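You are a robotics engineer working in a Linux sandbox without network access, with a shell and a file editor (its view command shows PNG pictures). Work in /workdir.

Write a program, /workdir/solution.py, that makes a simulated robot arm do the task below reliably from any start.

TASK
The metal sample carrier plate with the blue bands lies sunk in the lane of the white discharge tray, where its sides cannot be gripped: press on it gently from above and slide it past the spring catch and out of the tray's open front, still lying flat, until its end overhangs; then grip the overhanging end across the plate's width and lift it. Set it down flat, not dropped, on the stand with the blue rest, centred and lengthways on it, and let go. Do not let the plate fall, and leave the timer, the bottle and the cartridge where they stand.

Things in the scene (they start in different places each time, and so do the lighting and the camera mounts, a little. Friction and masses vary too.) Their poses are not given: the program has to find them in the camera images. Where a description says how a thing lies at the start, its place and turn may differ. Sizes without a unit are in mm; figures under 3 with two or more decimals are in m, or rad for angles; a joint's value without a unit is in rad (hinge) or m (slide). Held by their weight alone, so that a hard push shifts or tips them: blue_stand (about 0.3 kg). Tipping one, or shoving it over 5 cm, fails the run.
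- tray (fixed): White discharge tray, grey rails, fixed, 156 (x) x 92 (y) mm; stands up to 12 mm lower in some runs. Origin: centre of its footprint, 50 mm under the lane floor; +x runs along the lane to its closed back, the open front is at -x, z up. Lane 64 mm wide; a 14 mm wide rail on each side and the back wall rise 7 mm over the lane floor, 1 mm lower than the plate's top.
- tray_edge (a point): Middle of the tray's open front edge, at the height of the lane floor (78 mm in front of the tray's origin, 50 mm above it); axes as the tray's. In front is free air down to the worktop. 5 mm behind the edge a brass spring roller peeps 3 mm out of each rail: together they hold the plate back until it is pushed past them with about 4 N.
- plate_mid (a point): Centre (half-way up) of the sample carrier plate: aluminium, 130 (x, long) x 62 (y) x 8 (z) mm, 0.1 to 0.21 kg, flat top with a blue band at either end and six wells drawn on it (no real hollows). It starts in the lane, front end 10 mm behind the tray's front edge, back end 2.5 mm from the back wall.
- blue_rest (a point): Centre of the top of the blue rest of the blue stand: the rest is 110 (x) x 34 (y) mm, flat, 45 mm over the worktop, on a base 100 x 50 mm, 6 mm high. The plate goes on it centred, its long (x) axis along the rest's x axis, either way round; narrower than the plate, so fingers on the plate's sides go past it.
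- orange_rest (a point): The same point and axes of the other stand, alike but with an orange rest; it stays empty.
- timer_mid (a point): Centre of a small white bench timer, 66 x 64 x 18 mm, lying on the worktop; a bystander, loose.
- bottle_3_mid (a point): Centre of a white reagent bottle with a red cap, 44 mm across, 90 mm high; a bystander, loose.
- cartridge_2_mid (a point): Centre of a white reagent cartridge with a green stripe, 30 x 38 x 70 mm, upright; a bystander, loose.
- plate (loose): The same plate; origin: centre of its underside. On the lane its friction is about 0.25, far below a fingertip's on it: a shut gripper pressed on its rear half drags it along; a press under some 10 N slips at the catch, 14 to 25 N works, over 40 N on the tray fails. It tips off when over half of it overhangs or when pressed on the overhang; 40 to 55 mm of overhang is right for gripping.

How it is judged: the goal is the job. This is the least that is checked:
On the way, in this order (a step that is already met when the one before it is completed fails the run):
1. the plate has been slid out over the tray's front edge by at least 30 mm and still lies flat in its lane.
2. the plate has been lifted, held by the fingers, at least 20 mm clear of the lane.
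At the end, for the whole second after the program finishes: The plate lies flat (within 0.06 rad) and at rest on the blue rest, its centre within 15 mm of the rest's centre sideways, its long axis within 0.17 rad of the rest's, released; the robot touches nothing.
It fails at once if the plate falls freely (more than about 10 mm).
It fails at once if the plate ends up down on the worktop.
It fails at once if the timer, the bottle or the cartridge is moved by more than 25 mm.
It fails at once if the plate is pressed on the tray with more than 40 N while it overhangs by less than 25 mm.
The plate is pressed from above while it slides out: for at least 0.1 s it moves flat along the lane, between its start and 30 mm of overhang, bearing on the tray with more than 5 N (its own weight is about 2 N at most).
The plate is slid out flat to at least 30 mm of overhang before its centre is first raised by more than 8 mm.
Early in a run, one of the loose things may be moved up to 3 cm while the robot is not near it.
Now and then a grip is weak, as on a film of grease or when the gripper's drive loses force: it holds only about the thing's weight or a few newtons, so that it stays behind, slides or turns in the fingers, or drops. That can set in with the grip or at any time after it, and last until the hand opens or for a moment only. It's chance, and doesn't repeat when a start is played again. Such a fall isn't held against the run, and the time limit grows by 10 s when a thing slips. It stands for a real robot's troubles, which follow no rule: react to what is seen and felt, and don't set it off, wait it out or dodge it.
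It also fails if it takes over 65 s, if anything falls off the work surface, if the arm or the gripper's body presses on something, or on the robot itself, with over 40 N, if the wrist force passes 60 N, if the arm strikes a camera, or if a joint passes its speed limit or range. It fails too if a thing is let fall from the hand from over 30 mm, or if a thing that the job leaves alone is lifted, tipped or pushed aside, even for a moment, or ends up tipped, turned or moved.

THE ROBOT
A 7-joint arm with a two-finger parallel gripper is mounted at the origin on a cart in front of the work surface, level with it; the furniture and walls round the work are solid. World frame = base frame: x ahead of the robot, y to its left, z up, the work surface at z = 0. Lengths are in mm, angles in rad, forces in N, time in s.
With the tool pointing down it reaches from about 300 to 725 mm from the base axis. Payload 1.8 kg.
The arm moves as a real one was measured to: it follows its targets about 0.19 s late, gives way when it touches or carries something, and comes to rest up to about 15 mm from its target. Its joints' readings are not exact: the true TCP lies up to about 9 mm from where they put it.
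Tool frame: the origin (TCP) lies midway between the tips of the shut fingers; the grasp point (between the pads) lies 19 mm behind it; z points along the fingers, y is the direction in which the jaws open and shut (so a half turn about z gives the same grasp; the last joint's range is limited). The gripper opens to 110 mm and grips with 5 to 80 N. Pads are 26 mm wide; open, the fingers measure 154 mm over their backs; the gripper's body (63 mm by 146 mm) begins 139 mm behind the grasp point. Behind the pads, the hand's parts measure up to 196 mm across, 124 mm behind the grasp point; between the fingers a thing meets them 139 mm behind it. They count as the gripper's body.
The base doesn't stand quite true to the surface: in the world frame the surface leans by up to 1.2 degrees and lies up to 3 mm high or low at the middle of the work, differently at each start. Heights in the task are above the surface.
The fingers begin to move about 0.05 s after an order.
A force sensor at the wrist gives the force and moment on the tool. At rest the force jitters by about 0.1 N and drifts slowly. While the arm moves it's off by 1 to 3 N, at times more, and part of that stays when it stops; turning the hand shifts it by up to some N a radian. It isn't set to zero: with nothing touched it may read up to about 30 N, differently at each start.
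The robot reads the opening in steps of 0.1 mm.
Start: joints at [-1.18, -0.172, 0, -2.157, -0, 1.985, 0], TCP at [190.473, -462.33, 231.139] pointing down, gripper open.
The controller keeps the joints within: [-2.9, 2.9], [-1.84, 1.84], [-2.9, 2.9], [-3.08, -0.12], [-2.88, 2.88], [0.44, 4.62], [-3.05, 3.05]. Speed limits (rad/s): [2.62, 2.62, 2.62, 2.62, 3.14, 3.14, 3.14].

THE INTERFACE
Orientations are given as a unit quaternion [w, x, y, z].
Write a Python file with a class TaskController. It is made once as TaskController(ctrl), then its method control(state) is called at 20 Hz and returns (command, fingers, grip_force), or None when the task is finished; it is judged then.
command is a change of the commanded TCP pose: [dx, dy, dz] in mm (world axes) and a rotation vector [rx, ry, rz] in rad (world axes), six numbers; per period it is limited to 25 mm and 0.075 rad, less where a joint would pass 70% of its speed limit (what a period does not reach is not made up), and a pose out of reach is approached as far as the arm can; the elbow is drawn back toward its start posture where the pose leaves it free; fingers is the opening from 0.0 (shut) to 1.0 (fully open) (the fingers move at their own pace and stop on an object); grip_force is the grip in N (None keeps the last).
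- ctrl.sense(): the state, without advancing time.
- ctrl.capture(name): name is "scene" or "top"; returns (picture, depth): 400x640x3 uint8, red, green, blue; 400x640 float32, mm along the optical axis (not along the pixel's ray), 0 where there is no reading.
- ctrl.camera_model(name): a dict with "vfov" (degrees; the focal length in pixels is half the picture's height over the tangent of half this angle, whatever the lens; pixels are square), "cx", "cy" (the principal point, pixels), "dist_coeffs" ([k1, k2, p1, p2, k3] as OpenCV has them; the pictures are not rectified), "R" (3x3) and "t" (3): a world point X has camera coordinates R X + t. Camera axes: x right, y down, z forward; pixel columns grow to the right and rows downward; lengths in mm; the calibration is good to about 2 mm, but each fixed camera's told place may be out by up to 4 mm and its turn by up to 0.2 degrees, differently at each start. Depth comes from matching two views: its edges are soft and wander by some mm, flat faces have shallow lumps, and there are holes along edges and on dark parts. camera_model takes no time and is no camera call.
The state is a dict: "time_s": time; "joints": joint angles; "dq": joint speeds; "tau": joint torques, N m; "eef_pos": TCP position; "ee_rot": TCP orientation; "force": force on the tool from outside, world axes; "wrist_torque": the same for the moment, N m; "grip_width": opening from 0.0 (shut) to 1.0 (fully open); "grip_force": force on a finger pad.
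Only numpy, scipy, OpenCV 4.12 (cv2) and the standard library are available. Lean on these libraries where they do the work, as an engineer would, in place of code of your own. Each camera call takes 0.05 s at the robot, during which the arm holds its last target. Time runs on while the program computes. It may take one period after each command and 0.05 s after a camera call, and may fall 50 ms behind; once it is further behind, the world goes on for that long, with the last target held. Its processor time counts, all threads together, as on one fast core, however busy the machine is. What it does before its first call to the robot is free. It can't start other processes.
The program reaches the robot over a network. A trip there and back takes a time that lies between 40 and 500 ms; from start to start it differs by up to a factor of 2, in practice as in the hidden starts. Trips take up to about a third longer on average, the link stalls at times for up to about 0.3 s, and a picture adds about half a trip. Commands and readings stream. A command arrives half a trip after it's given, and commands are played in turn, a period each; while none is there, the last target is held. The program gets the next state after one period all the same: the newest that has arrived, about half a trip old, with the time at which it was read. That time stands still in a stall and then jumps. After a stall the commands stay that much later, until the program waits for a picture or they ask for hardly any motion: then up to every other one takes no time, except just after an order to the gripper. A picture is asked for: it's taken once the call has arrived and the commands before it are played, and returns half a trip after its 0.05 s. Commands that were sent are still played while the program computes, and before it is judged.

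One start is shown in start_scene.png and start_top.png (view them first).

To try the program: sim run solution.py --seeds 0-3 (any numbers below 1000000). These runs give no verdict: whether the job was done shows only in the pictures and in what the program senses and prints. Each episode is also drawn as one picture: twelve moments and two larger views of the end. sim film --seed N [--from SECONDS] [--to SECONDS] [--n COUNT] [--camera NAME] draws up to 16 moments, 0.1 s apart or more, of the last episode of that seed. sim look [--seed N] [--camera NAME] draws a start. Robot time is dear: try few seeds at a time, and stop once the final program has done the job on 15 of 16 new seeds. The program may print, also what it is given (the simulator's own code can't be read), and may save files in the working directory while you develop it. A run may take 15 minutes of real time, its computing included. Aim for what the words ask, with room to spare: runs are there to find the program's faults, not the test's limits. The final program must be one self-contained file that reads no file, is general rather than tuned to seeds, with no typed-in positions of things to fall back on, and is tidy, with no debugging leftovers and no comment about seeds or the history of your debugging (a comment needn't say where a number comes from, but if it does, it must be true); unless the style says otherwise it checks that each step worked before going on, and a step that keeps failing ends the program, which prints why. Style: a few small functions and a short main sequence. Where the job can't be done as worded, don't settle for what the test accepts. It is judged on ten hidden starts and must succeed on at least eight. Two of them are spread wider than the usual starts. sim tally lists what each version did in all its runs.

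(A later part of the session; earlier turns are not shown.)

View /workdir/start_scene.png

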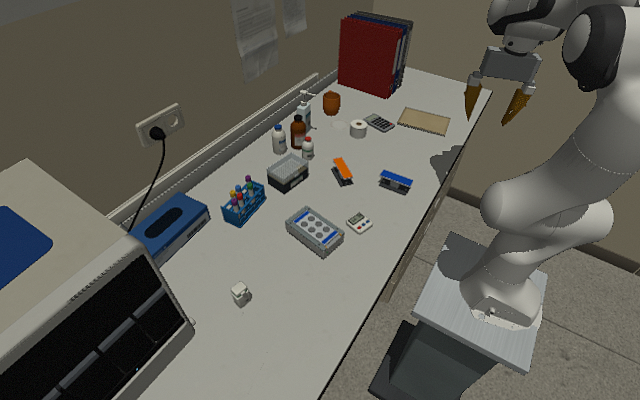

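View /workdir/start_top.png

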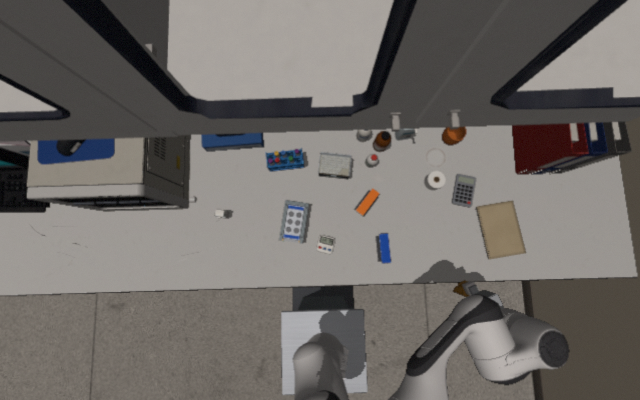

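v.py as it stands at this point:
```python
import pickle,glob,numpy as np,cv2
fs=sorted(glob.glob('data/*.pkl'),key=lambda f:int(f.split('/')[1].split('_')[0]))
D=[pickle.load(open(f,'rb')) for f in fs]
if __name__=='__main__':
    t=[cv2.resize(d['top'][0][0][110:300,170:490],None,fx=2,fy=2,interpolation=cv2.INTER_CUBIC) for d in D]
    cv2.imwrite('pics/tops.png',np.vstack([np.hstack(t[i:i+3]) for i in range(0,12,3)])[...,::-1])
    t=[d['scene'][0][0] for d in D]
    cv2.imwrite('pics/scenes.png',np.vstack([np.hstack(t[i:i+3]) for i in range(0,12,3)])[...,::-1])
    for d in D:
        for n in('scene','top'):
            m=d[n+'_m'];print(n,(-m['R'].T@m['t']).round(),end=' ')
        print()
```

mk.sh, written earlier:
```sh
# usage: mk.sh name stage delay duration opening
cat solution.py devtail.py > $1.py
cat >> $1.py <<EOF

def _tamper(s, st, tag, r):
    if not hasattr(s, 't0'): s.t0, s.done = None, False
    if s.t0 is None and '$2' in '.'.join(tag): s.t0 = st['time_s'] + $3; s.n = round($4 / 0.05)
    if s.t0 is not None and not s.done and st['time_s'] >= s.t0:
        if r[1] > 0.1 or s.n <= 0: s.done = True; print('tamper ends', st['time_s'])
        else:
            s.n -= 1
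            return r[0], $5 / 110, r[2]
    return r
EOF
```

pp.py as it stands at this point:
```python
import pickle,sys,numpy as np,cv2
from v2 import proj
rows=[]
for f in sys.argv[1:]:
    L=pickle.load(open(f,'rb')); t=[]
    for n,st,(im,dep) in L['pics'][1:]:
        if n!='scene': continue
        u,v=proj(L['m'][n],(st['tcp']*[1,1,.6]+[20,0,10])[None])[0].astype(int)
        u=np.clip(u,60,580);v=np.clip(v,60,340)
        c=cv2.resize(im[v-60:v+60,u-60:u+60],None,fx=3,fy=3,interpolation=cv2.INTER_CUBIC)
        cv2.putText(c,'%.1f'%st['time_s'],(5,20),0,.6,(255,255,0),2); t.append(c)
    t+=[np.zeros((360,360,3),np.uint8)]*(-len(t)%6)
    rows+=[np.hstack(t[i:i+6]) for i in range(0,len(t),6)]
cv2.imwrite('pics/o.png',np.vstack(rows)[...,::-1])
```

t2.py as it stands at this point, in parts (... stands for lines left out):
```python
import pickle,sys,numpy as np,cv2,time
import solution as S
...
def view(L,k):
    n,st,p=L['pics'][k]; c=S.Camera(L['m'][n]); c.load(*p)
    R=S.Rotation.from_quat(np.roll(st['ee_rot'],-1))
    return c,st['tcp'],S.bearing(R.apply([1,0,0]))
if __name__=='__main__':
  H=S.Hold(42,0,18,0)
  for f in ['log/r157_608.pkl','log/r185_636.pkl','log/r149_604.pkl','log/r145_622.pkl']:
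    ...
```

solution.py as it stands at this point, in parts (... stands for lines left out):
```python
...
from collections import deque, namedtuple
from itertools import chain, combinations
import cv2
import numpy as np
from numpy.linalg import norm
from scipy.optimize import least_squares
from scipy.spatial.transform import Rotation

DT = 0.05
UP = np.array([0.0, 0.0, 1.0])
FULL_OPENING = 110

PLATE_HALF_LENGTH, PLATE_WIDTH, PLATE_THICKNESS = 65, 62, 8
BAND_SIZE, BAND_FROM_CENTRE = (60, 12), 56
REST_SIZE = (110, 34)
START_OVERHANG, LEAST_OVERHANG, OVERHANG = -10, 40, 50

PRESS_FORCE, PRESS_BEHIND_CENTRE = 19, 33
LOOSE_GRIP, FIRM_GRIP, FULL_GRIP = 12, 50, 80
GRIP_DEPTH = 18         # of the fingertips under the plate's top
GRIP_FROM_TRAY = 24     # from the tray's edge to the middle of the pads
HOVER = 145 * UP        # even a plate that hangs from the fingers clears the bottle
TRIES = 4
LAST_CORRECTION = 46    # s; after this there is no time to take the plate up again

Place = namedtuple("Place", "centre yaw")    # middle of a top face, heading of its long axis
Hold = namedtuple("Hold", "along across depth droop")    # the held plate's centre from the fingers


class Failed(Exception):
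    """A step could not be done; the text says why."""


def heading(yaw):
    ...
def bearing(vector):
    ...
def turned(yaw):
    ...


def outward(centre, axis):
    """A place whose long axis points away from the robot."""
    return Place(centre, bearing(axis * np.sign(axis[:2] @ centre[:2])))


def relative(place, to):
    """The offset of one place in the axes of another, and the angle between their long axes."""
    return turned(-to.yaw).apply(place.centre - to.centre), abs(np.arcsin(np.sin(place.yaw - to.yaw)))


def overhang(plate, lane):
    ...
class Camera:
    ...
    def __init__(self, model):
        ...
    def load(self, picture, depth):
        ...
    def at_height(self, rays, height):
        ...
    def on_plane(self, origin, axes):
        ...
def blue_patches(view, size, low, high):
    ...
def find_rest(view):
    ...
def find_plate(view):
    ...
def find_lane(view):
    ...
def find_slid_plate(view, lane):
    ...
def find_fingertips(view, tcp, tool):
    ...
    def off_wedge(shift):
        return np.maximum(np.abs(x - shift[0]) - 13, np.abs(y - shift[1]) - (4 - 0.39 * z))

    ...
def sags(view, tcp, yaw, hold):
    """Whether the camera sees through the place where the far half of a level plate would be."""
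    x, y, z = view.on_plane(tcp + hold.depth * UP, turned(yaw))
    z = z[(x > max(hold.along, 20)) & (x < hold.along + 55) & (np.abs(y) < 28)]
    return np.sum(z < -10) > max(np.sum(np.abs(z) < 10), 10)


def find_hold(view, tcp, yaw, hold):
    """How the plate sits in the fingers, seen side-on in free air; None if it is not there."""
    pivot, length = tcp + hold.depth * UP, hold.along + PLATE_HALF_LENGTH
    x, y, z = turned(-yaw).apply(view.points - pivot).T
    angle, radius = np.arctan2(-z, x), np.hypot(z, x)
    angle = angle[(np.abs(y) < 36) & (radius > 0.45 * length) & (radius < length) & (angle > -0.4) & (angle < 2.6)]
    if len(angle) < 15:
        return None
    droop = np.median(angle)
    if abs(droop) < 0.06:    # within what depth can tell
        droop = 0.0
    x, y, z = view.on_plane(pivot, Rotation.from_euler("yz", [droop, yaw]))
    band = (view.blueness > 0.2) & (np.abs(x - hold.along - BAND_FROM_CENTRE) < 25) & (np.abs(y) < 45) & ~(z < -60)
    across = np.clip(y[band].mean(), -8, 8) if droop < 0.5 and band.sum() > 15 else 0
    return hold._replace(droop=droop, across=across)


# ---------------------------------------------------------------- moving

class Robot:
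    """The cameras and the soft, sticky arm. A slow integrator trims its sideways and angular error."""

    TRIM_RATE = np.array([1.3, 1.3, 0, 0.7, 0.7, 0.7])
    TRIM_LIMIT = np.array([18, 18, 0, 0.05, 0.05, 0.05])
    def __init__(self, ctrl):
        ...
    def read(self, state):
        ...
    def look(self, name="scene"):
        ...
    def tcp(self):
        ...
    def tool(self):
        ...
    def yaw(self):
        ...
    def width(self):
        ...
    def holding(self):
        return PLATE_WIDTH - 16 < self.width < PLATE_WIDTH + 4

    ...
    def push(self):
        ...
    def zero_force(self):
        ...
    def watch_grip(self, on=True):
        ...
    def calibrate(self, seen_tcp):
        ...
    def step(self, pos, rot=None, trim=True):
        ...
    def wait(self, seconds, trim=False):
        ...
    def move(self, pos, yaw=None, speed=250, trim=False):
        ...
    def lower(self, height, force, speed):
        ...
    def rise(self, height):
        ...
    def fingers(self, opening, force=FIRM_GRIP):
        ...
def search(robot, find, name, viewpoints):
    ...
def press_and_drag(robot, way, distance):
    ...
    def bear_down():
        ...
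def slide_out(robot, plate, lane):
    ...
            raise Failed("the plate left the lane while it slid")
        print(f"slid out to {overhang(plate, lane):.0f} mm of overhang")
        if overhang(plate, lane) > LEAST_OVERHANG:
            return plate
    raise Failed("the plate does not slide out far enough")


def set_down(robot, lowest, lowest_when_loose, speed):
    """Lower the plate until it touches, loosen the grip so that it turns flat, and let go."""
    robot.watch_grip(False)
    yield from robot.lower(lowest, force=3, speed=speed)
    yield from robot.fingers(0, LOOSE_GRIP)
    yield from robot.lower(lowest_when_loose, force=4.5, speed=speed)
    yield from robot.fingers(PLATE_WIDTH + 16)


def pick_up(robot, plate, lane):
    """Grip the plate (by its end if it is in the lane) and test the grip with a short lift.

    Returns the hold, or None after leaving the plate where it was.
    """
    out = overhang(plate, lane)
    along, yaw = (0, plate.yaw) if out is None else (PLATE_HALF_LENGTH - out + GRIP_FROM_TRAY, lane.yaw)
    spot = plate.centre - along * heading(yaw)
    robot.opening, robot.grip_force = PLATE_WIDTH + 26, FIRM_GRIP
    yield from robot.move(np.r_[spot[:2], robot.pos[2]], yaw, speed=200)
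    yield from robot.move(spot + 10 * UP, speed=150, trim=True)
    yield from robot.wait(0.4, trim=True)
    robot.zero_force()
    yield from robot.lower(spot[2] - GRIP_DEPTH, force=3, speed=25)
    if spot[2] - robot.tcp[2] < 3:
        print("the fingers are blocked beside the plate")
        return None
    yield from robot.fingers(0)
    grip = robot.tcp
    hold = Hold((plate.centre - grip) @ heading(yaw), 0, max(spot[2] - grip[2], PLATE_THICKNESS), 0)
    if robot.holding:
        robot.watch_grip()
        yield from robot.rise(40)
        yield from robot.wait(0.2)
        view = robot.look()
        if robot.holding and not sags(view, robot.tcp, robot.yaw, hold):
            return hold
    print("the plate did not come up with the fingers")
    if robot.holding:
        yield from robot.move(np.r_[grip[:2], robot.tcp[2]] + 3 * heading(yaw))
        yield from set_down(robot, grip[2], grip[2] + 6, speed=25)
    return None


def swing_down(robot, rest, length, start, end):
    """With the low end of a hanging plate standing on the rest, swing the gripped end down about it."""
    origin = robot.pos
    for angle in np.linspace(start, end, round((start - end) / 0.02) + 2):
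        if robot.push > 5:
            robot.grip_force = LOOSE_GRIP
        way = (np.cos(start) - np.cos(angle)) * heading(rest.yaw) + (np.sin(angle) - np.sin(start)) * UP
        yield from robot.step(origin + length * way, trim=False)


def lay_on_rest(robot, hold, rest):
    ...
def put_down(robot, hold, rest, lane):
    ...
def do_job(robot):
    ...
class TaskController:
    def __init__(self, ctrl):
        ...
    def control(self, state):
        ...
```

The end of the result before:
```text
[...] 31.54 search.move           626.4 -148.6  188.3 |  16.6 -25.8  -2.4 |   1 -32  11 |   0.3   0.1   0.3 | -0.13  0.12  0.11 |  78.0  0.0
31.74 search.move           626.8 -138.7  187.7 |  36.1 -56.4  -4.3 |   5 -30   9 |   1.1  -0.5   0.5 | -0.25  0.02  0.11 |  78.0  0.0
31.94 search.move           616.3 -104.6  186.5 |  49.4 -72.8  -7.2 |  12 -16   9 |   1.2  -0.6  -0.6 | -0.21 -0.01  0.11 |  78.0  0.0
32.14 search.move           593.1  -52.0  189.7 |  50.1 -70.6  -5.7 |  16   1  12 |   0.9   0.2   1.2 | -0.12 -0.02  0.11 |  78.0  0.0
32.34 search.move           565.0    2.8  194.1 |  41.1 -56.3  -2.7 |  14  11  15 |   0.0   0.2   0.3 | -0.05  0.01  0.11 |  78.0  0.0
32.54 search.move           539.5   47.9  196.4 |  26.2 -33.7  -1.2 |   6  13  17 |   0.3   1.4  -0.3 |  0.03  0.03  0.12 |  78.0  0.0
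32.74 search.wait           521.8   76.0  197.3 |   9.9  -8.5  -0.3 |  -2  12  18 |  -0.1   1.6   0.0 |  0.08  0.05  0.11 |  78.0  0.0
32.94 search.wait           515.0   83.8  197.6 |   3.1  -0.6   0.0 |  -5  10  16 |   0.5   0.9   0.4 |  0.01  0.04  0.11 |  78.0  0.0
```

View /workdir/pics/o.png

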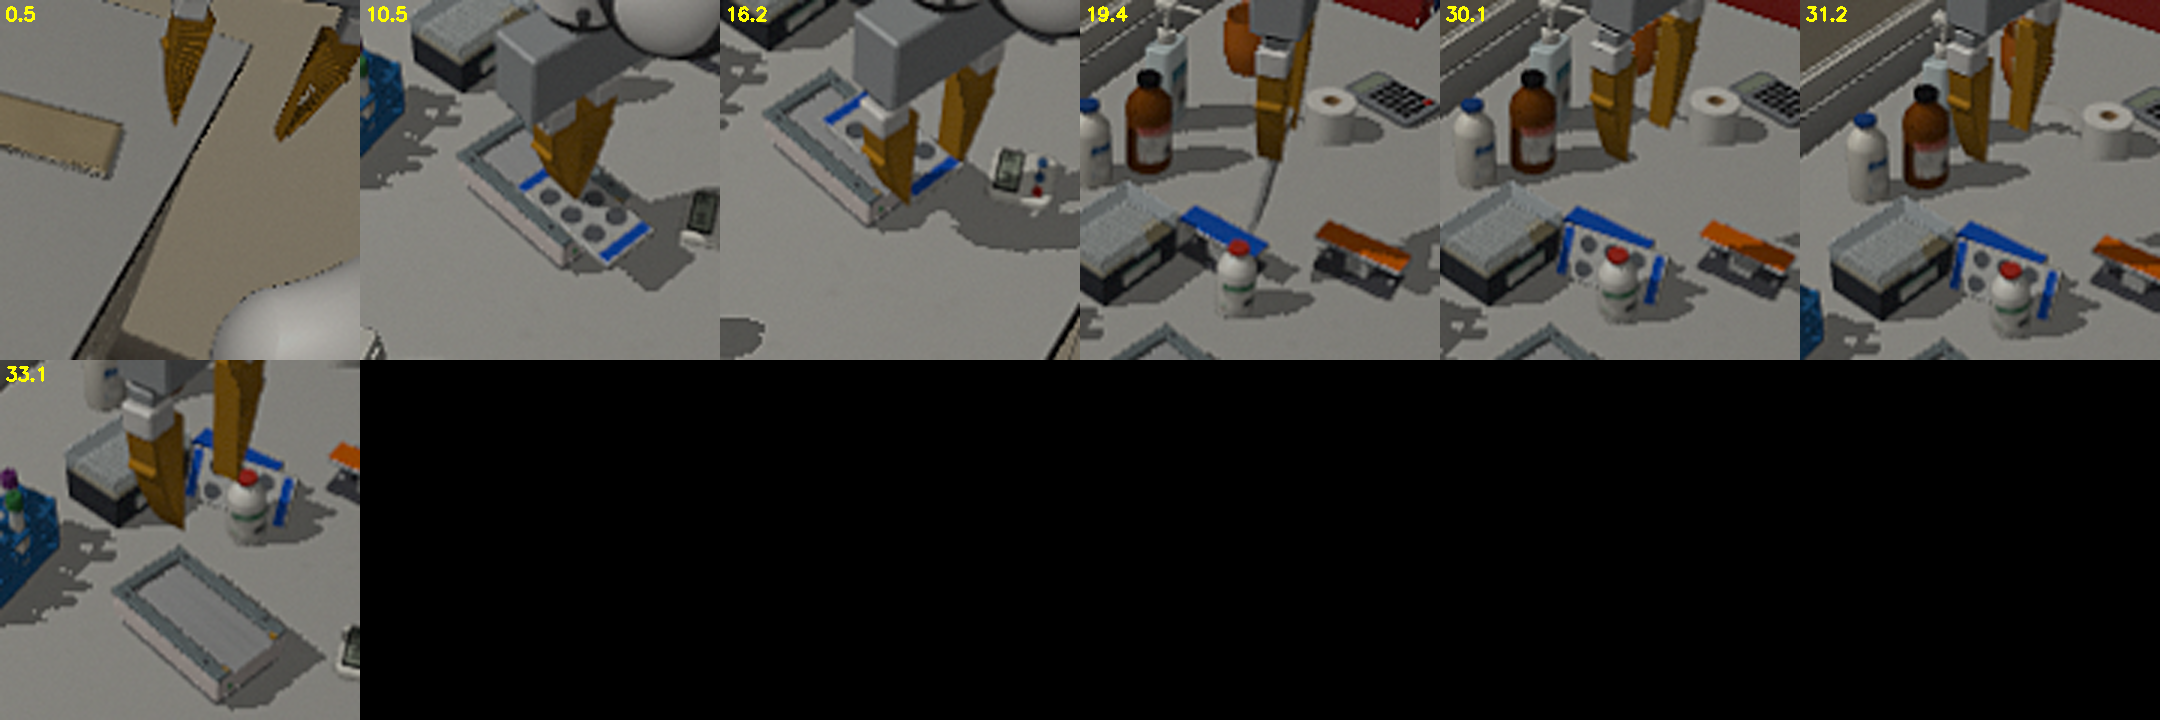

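```bash
cd /workdir; sim film --seed 11 --from 22 --to 28 --n 12 --camera scene; cat > t5.py <<'E'
from t2 import *
L=pickle.load(open('log/r138_646.pkl','rb'))
for k,p in enumerate(L['pics']):
    v,tcp,yaw=view(L,k); r=S.find_rest(v)
    n,st,(im,dep)=p; f=im.reshape(-1,3).astype(float); red=(f[:,0]>1.8*f[:,1])&(f[:,1]<1.3*f[:,2])&(abs(v.points[:,2]-85)<12)&(v.points[:,0]<680)&(abs(v.points[:,1])<300)
    print(k,n,round(st['time_s'],1),r, 'cap',np.median(v.points[red],0) if red.any() else None)
E
python3 t5.py; sim tally | tail -4
```

```text
picture: /workdir/pics/part_1_11.png
0 scene 0.2 Place(centre=array([ 617.1 , -170.14,   43.64]), yaw=np.float64(-0.10562951046499744)) cap [553.58 -82.67  87.57]
1 top 0.3 Place(centre=array([ 615.35, -171.95,   42.02]), yaw=np.float64(-0.07656398444887996)) cap [550.27 -88.76  85.43]
2 scene 0.5 Place(centre=array([ 617.53, -170.7 ,   43.22]), yaw=np.float64(-0.1089723205863338)) cap [553.59 -82.73  82.07]
3 scene 10.5 None cap None
4 scene 16.2 None cap None
5 scene 19.4 Place(centre=array([ 613.77, -147.27,   42.83]), yaw=np.float64(-0.04397393117537087)) cap [551.74 -93.46  75.91]
6 scene 30.1 None cap [547.57 -79.61  82.01]
7 top 30.2 None cap None
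8 scene 31.2 None cap [548.75 -73.82  80.43]
9 top 31.3 None cap None
10 scene 33.1 None cap [548.88 -68.88  82.27]
11 top 33.2 Place(centre=array([ 609.88, -149.45,   40.54]), yaw=np.float64(-0.001391942057832387)) cap [550.08 -77.12  84.1 ]
version 5, devA.py: 1 runs, on seeds 10; peak wrist force 19 N, highest fall 0 mm, largest shift of a thing to be left alone 0 mm
version 6, devB.py: 1 runs, on seeds 11; peak wrist force 19 N, highest fall 59 mm, largest shift of a thing to be left alone 0 mm
version 7, devB.py: 1 runs, on seeds 11; peak wrist force 19 N, highest fall 7 mm, largest shift of a thing to be left alone 14 mm
The program as it stands hasn't run.
```

View /workdir/pics/part_1_11.png

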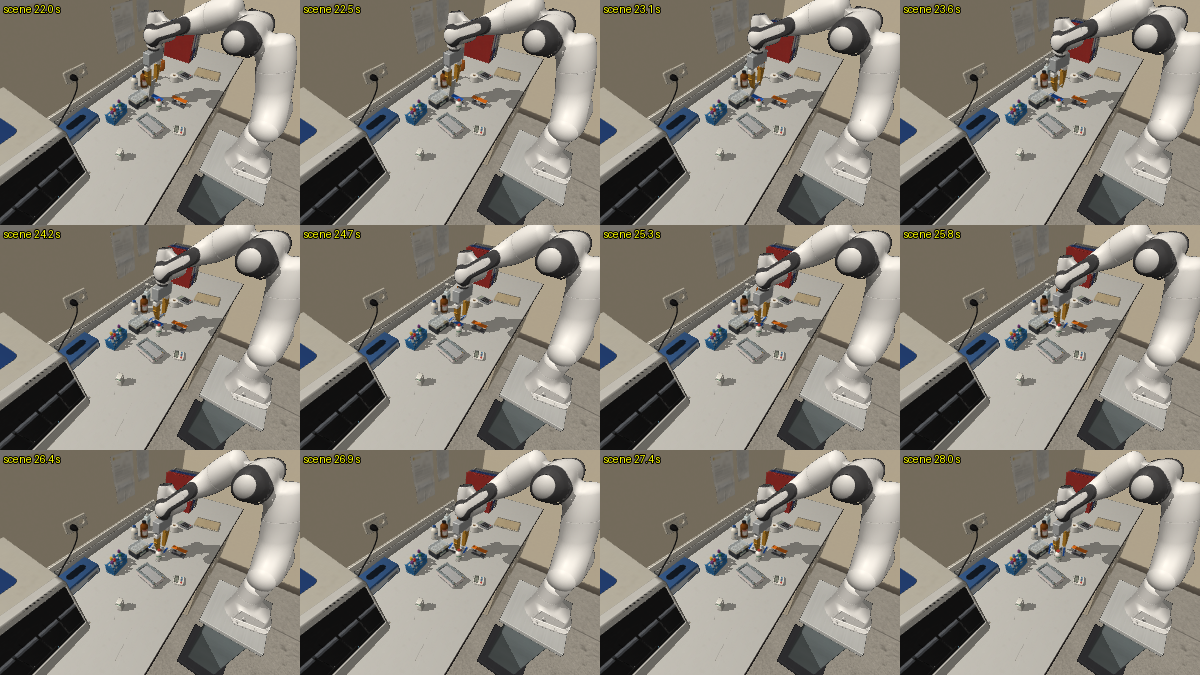

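```bash
cd /workdir; for i in $(seq 100 139); do sim look --seed $i --camera top >/dev/null; cp pics/look_$i*.png /tmp/l_$i.png 2>/dev/null; done; ls pics | head -60 | tr '\n' ' '; python3 - <<'E'
import cv2,numpy as np
t=[cv2.imread('/tmp/l_%d.png'%i) for i in range(100,140)]
print(t[0].shape)
k=t[0].shape[1]/640
t=[cv2.resize(x[int(120*k):int(290*k),int(190*k):int(450*k)],(390,255),interpolation=cv2.INTER_AREA if k>1.5 else cv2.INTER_CUBIC) for x in t]
for i,x in enumerate(t): cv2.putText(x,str(100+i),(3,245),0,.6,(0,0,255),2)
cv2.imwrite('pics/o.png',np.vstack([np.hstack(t[i:i+5]) for i in range(0,40,5)]))
E
```

View /workdir/pics/o.png

```text
film_13_0.png film_17_0.png film_17_1.png film_17_2.png film_17_3.png film_23_4.png film_23_5.png film_23_6.png film_23_7.png film_23_8.png film_23_9.png film_24_10.png film_25_11.png film_26_11.png look_1.png look_10.png look_11.png look_12.png look_13.png look_14.png look_15.png look_16.png look_17.png look_18.png look_19.png look_20.png look_21.png look_22.png look_23.png look_24.png look_25.png look_26.png look_27.png look_28.png look_29.png look_3.png look_30.png look_31.png look_32.png look_33.png look_34.png look_35.png look_36.png look_37.png look_38.png look_39.png look_4.png look_40.png look_41.png look_42.png look_5.png look_6.png look_7.png look_8.png look_9.png o.png o2.png part_0_1.png part_1_11.png scenes.png 
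[ WARN:0@0.026] global loadsave.cpp:275 findDecoder imread_('/tmp/l_100.png'): can't open/read file: check file path/integrity
[ WARN:0@0.026] global loadsave.cpp:275 findDecoder imread_('/tmp/l_101.png'): can't open/read file: check file path/integrity
[ WARN:0@0.026] global loadsave.cpp:275 findDecoder imread_('/tmp/l_102.png'): can't open/read file: check file path/integrity
[ WARN:0@0.026] global loadsave.cpp:275 findDecoder imread_('/tmp/l_103.png'): can't open/read file: check file path/integrity
[ WARN:0@0.026] global loadsave.cpp:275 findDecoder imread_('/tmp/l_104.png'): can't open/read file: check file path/integrity
[ WARN:0@0.026] global loadsave.cpp:275 findDecoder imread_('/tmp/l_105.png'): can't open/read file: check file path/integrity
[ WARN:0@0.026] global loadsave.cpp:275 findDecoder imread_('/tmp/l_106.png'): can't open/read file: check file path/integrity
[ WARN:0@0.026] global loadsave.cpp:275 findDecoder imread_('/tmp/l_107.png'): can't open/read file: check file path/integrity
[ WARN:0@0.026] global loadsave.cpp:275 findDecoder imread_('/tmp/l_108.png'): can't open/read file: check file path/integrity
[ WARN:0@0.026] global loadsave.cpp:275 findDecoder imread_('/tmp/l_109.png'): can't open/read file: check file path/integrity
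[ WARN:0@0.026] global loadsave.cpp:275 findDecoder imread_('/tmp/l_110.png'): can't open/read file: check file path/integrity
[ WARN:0@0.026] global loadsave.cpp:275 findDecoder imread_('/tmp/l_111.png'): can't open/read file: check file path/integrity
[ WARN:0@0.026] global loadsave.cpp:275 findDecoder imread_('/tmp/l_112.png'): can't open/read file: check file path/integrity
[ WARN:0@0.026] global loadsave.cpp:275 findDecoder imread_('/tmp/l_113.png'): can't open/read file: check file path/integrity
[ WARN:0@0.026] global loadsave.cpp:275 findDecoder imread_('/tmp/l_114.png'): can't open/read file: check file path/integrity
[ WARN:0@0.026] global loadsave.cpp:275 findDecoder imread_('/tmp/l_115.png'): can't open/read file: check file path/integrity
[ WARN:0@0.026] global loadsave.cpp:275 findDecoder imread_('/tmp/l_116.png'): can't open/read file: check file path/integrity
[ WARN:0@0.026] global loadsave.cpp:275 findDecoder imread_('/tmp/l_117.png'): can't open/read file: check file path/integrity
[ WARN:0@0.026] global loadsave.cpp:275 findDecoder imread_('/tmp/l_118.png'): can't open/read file: check file path/integrity
[ WARN:0@0.026] global loadsave.cpp:275 findDecoder imread_('/tmp/l_119.png'): can't open/read file: check file path/integrity
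[ WARN:0@0.026] global loadsave.cpp:275 findDecoder imread_('/tmp/l_120.png'): can't open/read file: check file path/integrity
[ WARN:0@0.026] global loadsave.cpp:275 findDecoder imread_('/tmp/l_121.png'): can't open/read file: check file path/integrity
[ WARN:0@0.026] global loadsave.cpp:275 findDecoder imread_('/tmp/l_122.png'): can't open/read file: check file path/integrity
[ WARN:0@0.026] global loadsave.cpp:275 findDecoder imread_('/tmp/l_123.png'): can't open/read file: check file path/integrity
[ WARN:0@0.026] global loadsave.cpp:275 findDecoder imread_('/tmp/l_124.png'): can't open/read file: check file path/integrity
[ WARN:0@0.026] global loadsave.cpp:275 findDecoder imread_('/tmp/l_125.png'): can't open/read file: check file path/integrity
[ WARN:0@0.026] global loadsave.cpp:275 findDecoder imread_('/tmp/l_126.png'): can't open/read file: check file path/integrity
[ WARN:0@0.026] global loadsave.cpp:275 findDecoder imread_('/tmp/l_127.png'): can't open/read file: check file path/integrity
[ WARN:0@0.026] global loadsave.cpp:275 findDecoder imread_('/tmp/l_128.png'): can't open/read file: check file path/integrity
[ WARN:0@0.026] global loadsave.cpp:275 findDecoder imread_('/tmp/l_129.png'): can't open/read file: check file path/integrity
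[ WARN:0@0.026] global loadsave.cpp:275 findDecoder imread_('/tmp/l_130.png'): can't open/read file: check file path/integrity
[ WARN:0@0.026] global loadsave.cpp:275 findDecoder imread_('/tmp/l_131.png'): can't open/read file: check file path/integrity
[ WARN:0@0.026] global loadsave.cpp:275 findDecoder imread_('/tmp/l_132.png'): can't open/read file: check file path/integrity
[ WARN:0@0.026] global loadsave.cpp:275 findDecoder imread_('/tmp/l_133.png'): can't open/read file: check file path/integrity
[ WARN:0@0.026] global loadsave.cpp:275 findDecoder imread_('/tmp/l_134.png'): can't open/read file: check file path/integrity
[ WARN:0@0.026] global loadsave.cpp:275 findDecoder imread_('/tmp/l_135.png'): can't open/read file: check file path/integrity
[ WARN:0@0.026] global loadsave.cpp:275 findDecoder imread_('/tmp/l_136.png'): can't open/read file: check file path/integrity
[ WARN:0@0.026] global loadsave.cpp:275 findDecoder imread_('/tmp/l_137.png'): can't open/read file: check file path/integrity
[ WARN:0@0.026] global loadsave.cpp:275 findDecoder imread_('/tmp/l_138.png'): can't open/read file: check file path/integrity
[ WARN:0@0.026] global loadsave.cpp:275 findDecoder imread_('/tmp/l_139.png'): can't open/read file: check file path/integrity
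Traceback (most recent call last):
  File "<stdin>", line 3, in <module>
AttributeError: 'NoneType' object has no attribute 'shape'
```

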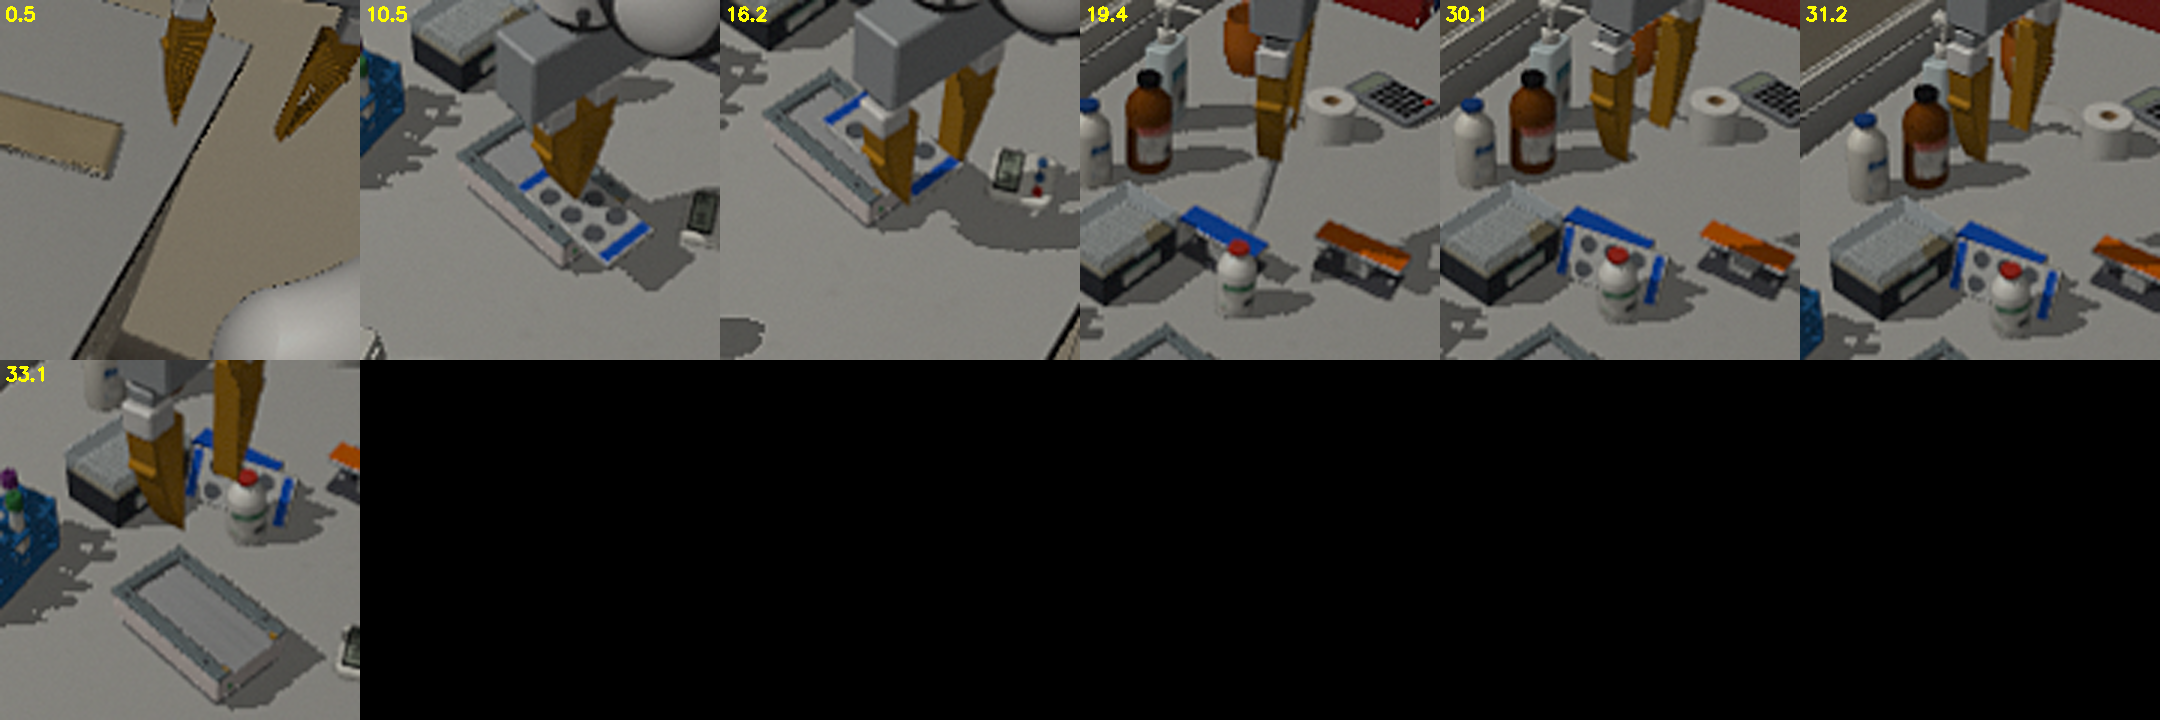

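```bash
cd /workdir; python3 - <<'E'
import cv2,numpy as np
t=[cv2.imread('pics/look_%d.png'%i) for i in range(3,43)]
print(t[0].shape)
k=t[0].shape[1]/640
t=[cv2.resize(x[int(120*k):int(290*k),int(190*k):int(450*k)],(390,255),interpolation=cv2.INTER_AREA if k>1.5 else cv2.INTER_CUBIC) for x in t]
for i,x in enumerate(t): cv2.putText(x,str(100+i),(3,245),0,.6,(0,0,255),2)
cv2.imwrite('pics/o.png',np.vstack([np.hstack(t[i:i+5]) for i in range(0,40,5)]))
E
```

View /workdir/pics/o.png

```text
(400, 640, 3)
```

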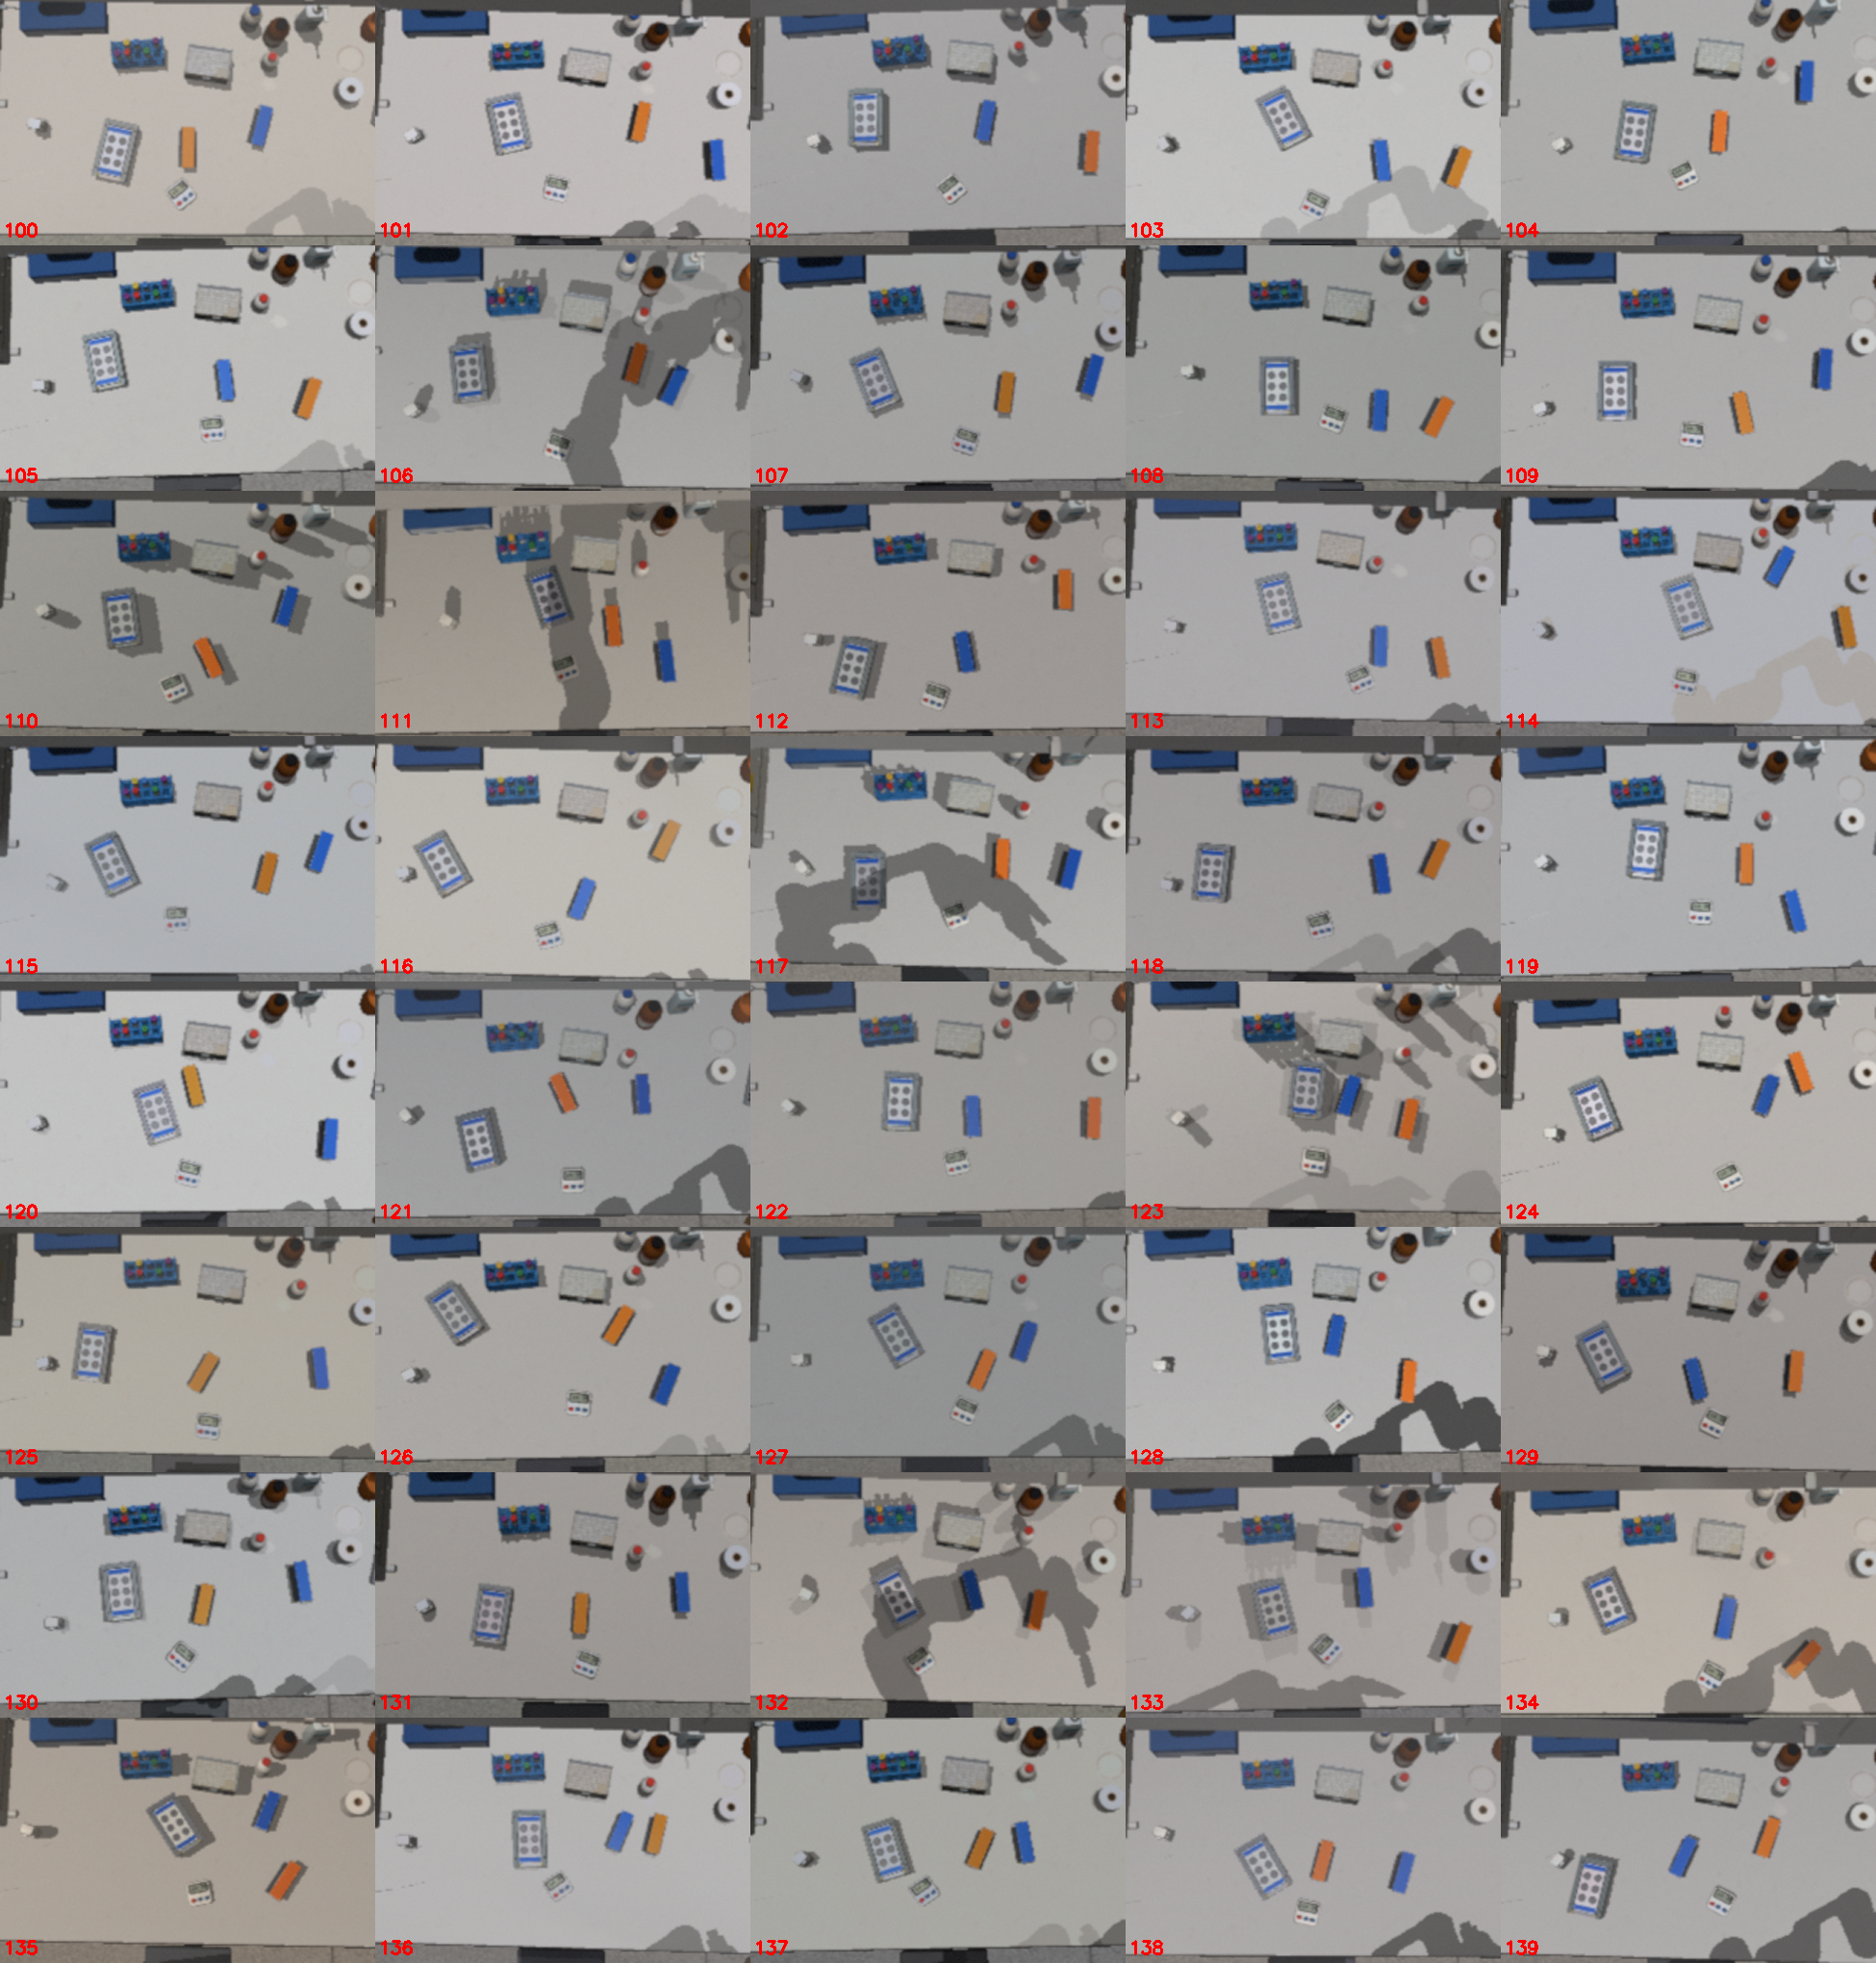

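```bash
cd /workdir; python3 - <<'E'
s=open('solution.py').read()
def R(a,b):
    global s
    assert s.count(a)==1,(s.count(a),a)
    s=s.replace(a,b)
R("GRIP_DEPTH = 18 ","GRIP_DEPTH = 20 ")
R('''Hold = namedtuple("Hold", "along across depth droop")    # the held plate's centre from the fingers''',
  '''Hold = namedtuple("Hold", "along depth")     # the plate's centre ahead of the fingertips, its top over them''')
R("FULL_OPENING = 110\n","FULL_OPENING, PAD_HALF_WIDTH = 110, 13\n")
R('''def relative(place''','''def finger_thickness(above_tip):
    return 4 + 0.39 * above_tip


def relative(place''')
R("np.abs(x - shift[0]) - 13, np.abs(y - shift[1]) - (4 - 0.39 * z))","np.abs(x - shift[0]) - PAD_HALF_WIDTH, np.abs(y - shift[1]) - finger_thickness(-z))")
a=s.index("def find_hold"); b=s.index("# ---------------------------------------------------------------- moving")
s=s[:a]+'''def find_droop(view, tcp, yaw, hold):
    """The angle by which the plate hangs from the fingers, seen side-on in free air; None if unseen."""
    length = hold.along + PLATE_HALF_LENGTH
    x, y, z = turned(-yaw).apply(view.points - tcp - hold.depth * UP).T
    angle, radius = np.arctan2(-z, x), np.hypot(z, x)
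    angle = angle[(np.abs(y) < 36) & (radius > 0.5 * length) & (radius < length) & (angle > -0.4) & (angle < 2.6)]
    if len(angle) < 15:
        return None
    return np.median(angle) if abs(np.median(angle)) * length > 6 else 0.0


def find_sideways_error(view, tcp, yaw, hold, droop):
    """How far to the side of the hand's supposed place the held plate's far band is seen."""
    x, y, z = view.on_plane(tcp + hold.depth * UP, Rotation.from_euler("yz", [droop, yaw]))
    band = (view.blueness > 0.2) & (np.abs(x - hold.along - BAND_FROM_CENTRE) < 20) & (np.abs(y) < 45) & ~(z < -60)
    error = np.clip(y[band].mean(), -6, 6) if droop < STEEP_DROOP and band.sum() > 15 else 0
    return error * heading(yaw + np.pi / 2)


def free_spot(clutter, rest, hold):
    """Where to lay the plate: on the rest's centre, unless the fingers would meet something there.

    Then it goes further along the rest, to be centred with a second grip about its middle.
    """
    x, y, z = turned(-rest.yaw).apply(clutter - rest.centre).T
    above_tip = z - PLATE_THICKNESS + hold.depth
    beside = (np.abs(y) > 33) & (np.abs(y) < PLATE_WIDTH / 2 + 15 + finger_thickness(above_tip)) & (above_tip > -3)

    def free(shift, along):
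        fingers = beside & (np.abs(x - shift + along) < PAD_HALF_WIDTH + 5)
        plate = (np.abs(x - shift) < PLATE_HALF_LENGTH + 5) & (np.abs(y) < 35) & (z > 12)
        return np.sum((fingers | plate) & (z < 70)) < 4

    shift = next((s for s in (0, 20, 30, 40) if free(s, hold.along) and (s == 0 or free(0, 0))), 0)
    return Place(rest.centre + shift * heading(rest.yaw), rest.yaw)


'''+s[b:]
R("TRIES = 4\n","STEEP_DROOP = 0.45      # a plate hanging lower than this is stood on the rest and swung down\nTRIES = 4\n")
R("return PLATE_WIDTH - 16 < self.width < PLATE_WIDTH + 4",'return PLATE_WIDTH - 17 < self.width < PLATE_WIDTH + 4 and self.state["grip_force"] > 0.2')
R("hold = Hold((plate.centre - grip) @ heading(yaw), 0, max(spot[2] - grip[2], PLATE_THICKNESS), 0)","hold = Hold((plate.centre - grip) @ heading(yaw), max(spot[2] - grip[2], PLATE_THICKNESS))")
R("PLATE_WIDTH + 26","PLATE_WIDTH + 24")
R('''def set_down(robot, lowest, lowest_when_loose, speed):
    """Lower the plate until it touches, loosen the grip so that it turns flat, and let go."""
    robot.watch_grip(False)
    yield from robot.lower(lowest, force=3, speed=speed)
    yield from robot.fingers(0, LOOSE_GRIP)
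    yield from robot.lower(lowest_when_loose, force=4.5, speed=speed)
''','''def set_down(robot, hold, flat, beyond, speed):
    """Lower the plate until it touches, loosen the grip so that it turns flat, and let go.

    `flat` is the height of the fingertips with the plate down; they may go `beyond` it to feel the touch.
    """
    robot.watch_grip(False)
    yield from robot.lower(flat - beyond, force=3, speed=speed)
    yield from robot.fingers(0, LOOSE_GRIP)
    yield from robot.lower(flat - beyond, force=5.5, speed=speed)
    if robot.tcp[2] > flat + hold.depth + 5:
        robot.grip_force = FIRM_GRIP
        raise Failed("something is in the way of setting the plate down")
''')
R("yield from set_down(robot, grip[2], grip[2] + 6, speed=25)","yield from set_down(robot, hold, grip[2] + 3, beyond=0, speed=25)")
a=s.index("def swing_down"); b=s.index("class TaskController")
s=s[:a]+'''def swing_down(robot, yaw, length, droop):
    """With the low end of a hanging plate standing on the rest, swing the gripped end down about it."""
    origin = robot.pos
    for angle in np.arange(droop, 0.25, -0.02):
        if robot.push > 5:
            robot.grip_force = LOOSE_GRIP
        way = (np.cos(droop) - np.cos(angle)) * heading(yaw) + (np.sin(angle) - np.sin(droop)) * UP
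        yield from robot.step(origin + length * way, trim=False)


def lay_on_rest(robot, hold, droop, spot):
    """Lay the plate down from above a spot. Breaks off, returning False, if it slips on the way."""
    length = hold.along + PLATE_HALF_LENGTH
    flat = spot.centre[2] + PLATE_THICKNESS - hold.depth
    ahead = REST_SIZE[0] / 2 - 11 - length * np.cos(droop) if droop > STEEP_DROOP else -hold.along
    x, y, _ = spot.centre + ahead * heading(spot.yaw)
    touch = flat + length * abs(np.sin(droop))
    robot.watch_grip()
    for command in chain(robot.move(np.array([x, y, max(touch + 25, flat + 80)]), spot.yaw, speed=150),
                         robot.move(np.array([x, y, touch + 22]), speed=120, trim=True),
                         robot.wait(0.3, trim=True)):
        yield command
        if robot.slipped:
            return False
    robot.zero_force()
    if droop > STEEP_DROOP:
        robot.watch_grip(False)
        yield from robot.lower(touch - 6, force=1.5, speed=15)
        yield from swing_down(robot, spot.yaw, length, droop)
    yield from set_down(robot, hold, flat, beyond=8, speed=16 + 20 * min(abs(droop), STEEP_DROOP))
    return True


def put_down(robot, hold, rest, lane, clutter):
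    """Carry the plate over the rest, see how it is held, and lay it down. Returns where the rest is."""
    side_on = bearing(rest.centre - robot.cameras["scene"].origin) + 1.35
    for _ in range(TRIES):
        yield from robot.move(np.r_[robot.pos[:2], (rest.centre + HOVER)[2]], speed=200)
        yield from robot.move(rest.centre - 65 * heading(rest.yaw) + HOVER, side_on)
        yield from robot.wait(0.5)
        view = robot.look()
        if not robot.holding:
            print("the plate slipped out of the fingers")
            return find_rest(view) or rest
        droop = find_droop(view, robot.tcp, robot.yaw, hold)
        if droop is None:
            side_on -= 0.35
            continue
        print(f"over the rest, the plate droops by {droop:.2f} rad")
        robot.calibrate(robot.tcp + find_sideways_error(view, robot.tcp, robot.yaw, hold, droop))
        rest = find_rest(view) or (yield from search(robot, find_rest, "blue rest", [lane]))
        spot = rest if droop > STEEP_DROOP else free_spot(clutter, rest, hold)
        if (yield from lay_on_rest(robot, hold, droop, spot)):
            return rest
    raise Failed("the plate is not seen to stay still in the fingers")


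def is_centred(robot, plate, rest):
    (along, across, up), angle = relative(plate, rest)
    if np.hypot(along, across) > 55 or abs(up - PLATE_THICKNESS) > 8:
        return False
    print(f"on the rest: {along:.1f} mm along, {across:.1f} mm across, {angle:.3f} rad askew")
    if np.hypot(along, across) < 8 and angle < 0.08:
        return True
    if np.hypot(along, across) < 14 and robot.state["time_s"] > LAST_CORRECTION:
        raise Failed("no time is left to centre the plate better")
    return False


def do_job(robot):
    plate = lane = find_lane(robot.look())
    if from_top := find_plate(robot.look("top")):
        robot.cameras["top"].origin += lane.centre - from_top.centre
    rest = yield from search(robot, find_rest, "blue rest", [])
    for _ in range(TRIES):
        out = overhang(plate, lane)
        if out is not None and out < LEAST_OVERHANG - 2:
            plate = yield from slide_out(robot, plate, lane)
            clutter = robot.look("top").points
        if hold := (yield from pick_up(robot, plate, lane)):
            rest = yield from put_down(robot, hold, rest, lane, clutter)
        yield from robot.rise(40)
        yield from robot.move(np.r_[robot.pos[:2], (rest.centre + HOVER)[2]], speed=200)
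        yield from robot.wait(0.3)
        plate = yield from search(robot, find_plate, "plate's top", [rest, lane])
        if is_centred(robot, plate, rest):
            return
    raise Failed(f"the plate is not centred on the rest after {TRIES} tries")


'''+s[b:]
R("""        robot.grip_force = FIRM_GRIP
        raise Failed("something""","""        yield from robot.fingers(0)
        raise Failed("something""")
open('solution.py','w').write(s)
E
cat > t5.py <<'E'
from t2 import *
H=S.Hold(44,20)
for f in ['log/r157_608.pkl','log/r185_636.pkl','log/r149_604.pkl','log/r145_622.pkl']:
    L=pickle.load(open(f,'rb')); lane=S.find_lane(view(L,0)[0]); d=lane.centre-S.find_plate(view(L,1)[0]).centre
    r=S.find_rest(view(L,6)[0]); print(S.free_spot(view(L,5)[0].points+d,r,H).centre-r.centre, S.find_rest(view(L,0)[0]).centre,(S.find_rest(view(L,2)[0]) or [0])[0],r.centre)
from v import D
for d in D:
    c=[S.Camera(d[n+'_m']) for n in('scene','top')];c[0].load(*d['scene'][0]);c[1].load(*d['top'][0])
    o=S.find_lane(c[0]).centre-S.find_plate(c[1]).centre; r=S.find_rest(c[0]); print(S.free_spot(c[1].points+o,r,H).centre-r.centre,end=' ')
r=S.Place(np.array([613.77,-147.27,42.83]),-.044); P=c[1].points+o; P=P[np.linalg.norm(P[:,:2]-[553,-83],axis=1)<36]; print(S.free_spot(P,r,H).centre-r.centre)
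E
python3 t5.py; cat solution.py devtail.py > dev.py; sim run dev.py --seeds 11; bash mk.sh devB put_down 2.0 99 61.0;  sim run devB.py --seeds 12;  bash mk.sh devC put_down 2.0 0.4 60.9;  sim run devC.py --seeds 13; bash mk.sh devD put_down 1.6 0.3 75;  sim run devD.py --seeds 14; sim tally | tail -5
```

```text
[0. 0. 0.] [ 642.03 -222.1    43.55] 0 [ 645.69 -239.92   43.25]
[0. 0. 0.] [426.45 -93.43  42.45] [ 449.09 -102.72   42.69] [ 449.13 -102.27   43.17]
[0. 0. 0.] [ 501.58 -197.51   34.82] 0 [ 515.74 -187.13   35.55]
[0. 0. 0.] [ 423.08 -216.15   38.92] [ 444.46 -224.93   39.03] [ 444.07 -223.16   39.95]
[0. 0. 0.] [0. 0. 0.] [0. 0. 0.] [0. 0. 0.] [0. 0. 0.] [0. 0. 0.] [0. 0. 0.] [0. 0. 0.] [0. 0. 0.] [0. 0. 0.] [0. 0. 0.] [0. 0. 0.] [19.98 -0.88  0.  ]
seed 11: ran (56.48 s, 0.12 s of it while the program computed)
  peaks (forces smoothed over 0.04 s; joint_speed as a share of its limit): {'wrist_N': 19.0, 'joint_speed': 0.35}
  printed:
    slid out to 46 mm of overhang
    over the rest, the plate droops by 0.00 rad
    over the rest, the plate droops by 0.00 rad
    stopped: the plate's top is not to be seen
    log/r138_646.pkl offset [-9.03  5.77 -2.87]
seed 11 drawn, picture: /workdir/pics/film_27_11.png
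1 run
seed 12: ran (48.83 s, 0.07 s of it while the program computed)
  peaks (forces smoothed over 0.04 s; joint_speed as a share of its limit): {'wrist_N': 19.63, 'joint_speed': 0.31}
  printed:
    slid out to 40 mm of overhang
    over the rest, the plate droops by 1.54 rad
    tamper ends 29.0583
    on the rest: -19.1 mm along, 5.4 mm across, 0.025 rad askew
    over the rest, the plate droops by 0.00 rad
    on the rest: 2.3 mm along, -0.8 mm across, 0.020 rad askew
    log/r162_638.pkl offset [-5.79  3.33 -3.5 ]
seed 12 drawn, picture: /workdir/pics/film_28_12.png
1 run
seed 13: ran (51.63 s, 0.05 s of it while the program computed)
  peaks (forces smoothed over 0.04 s; joint_speed as a share of its limit): {'wrist_N': 18.7, 'joint_speed': 0.25}
  printed:
    slid out to 45 mm of overhang
    tamper ends 18.7167
    over the rest, the plate droops by 1.69 rad
    on the rest: -15.4 mm along, 7.9 mm across, 0.021 rad askew
    over the rest, the plate droops by 0.00 rad
    on the rest: -0.5 mm along, -0.8 mm across, 0.035 rad askew
    log/r171_629.pkl offset [-7.53  6.74 -1.46]
seed 13 drawn, picture: /workdir/pics/film_29_13.png
1 run
seed 14: ran (26.37 s, 0.05 s of it while the program computed)
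  peaks (forces smoothed over 0.04 s; joint_speed as a share of its limit): {'wrist_N': 18.91, 'joint_speed': 0.27}
  printed:
    slid out to 47 mm of overhang
    tamper ends 18.7667
    the plate slipped out of the fingers
    stopped: the plate's top is not to be seen
    log/r155_637.pkl offset [-3.7   2.8  -2.27]
seed 14 drawn, picture: /workdir/pics/film_30_14.png
1 run
version 8, dev.py: 1 runs, on seeds 11; peak wrist force 19 N, highest fall 17 mm, largest shift of a thing to be left alone 11 mm
version 9, devB.py: 1 runs, on seeds 12; peak wrist force 20 N, highest fall 0 mm, largest shift of a thing to be left alone 0 mm
version 10, devC.py: 1 runs, on seeds 13; peak wrist force 19 N, highest fall 0 mm, largest shift of a thing to be left alone 0 mm
version 11, devD.py: 1 runs, on seeds 14; peak wrist force 19 N, highest fall 147 mm, largest shift of a thing to be left alone 2 mm
The program as it stands hasn't run.
```

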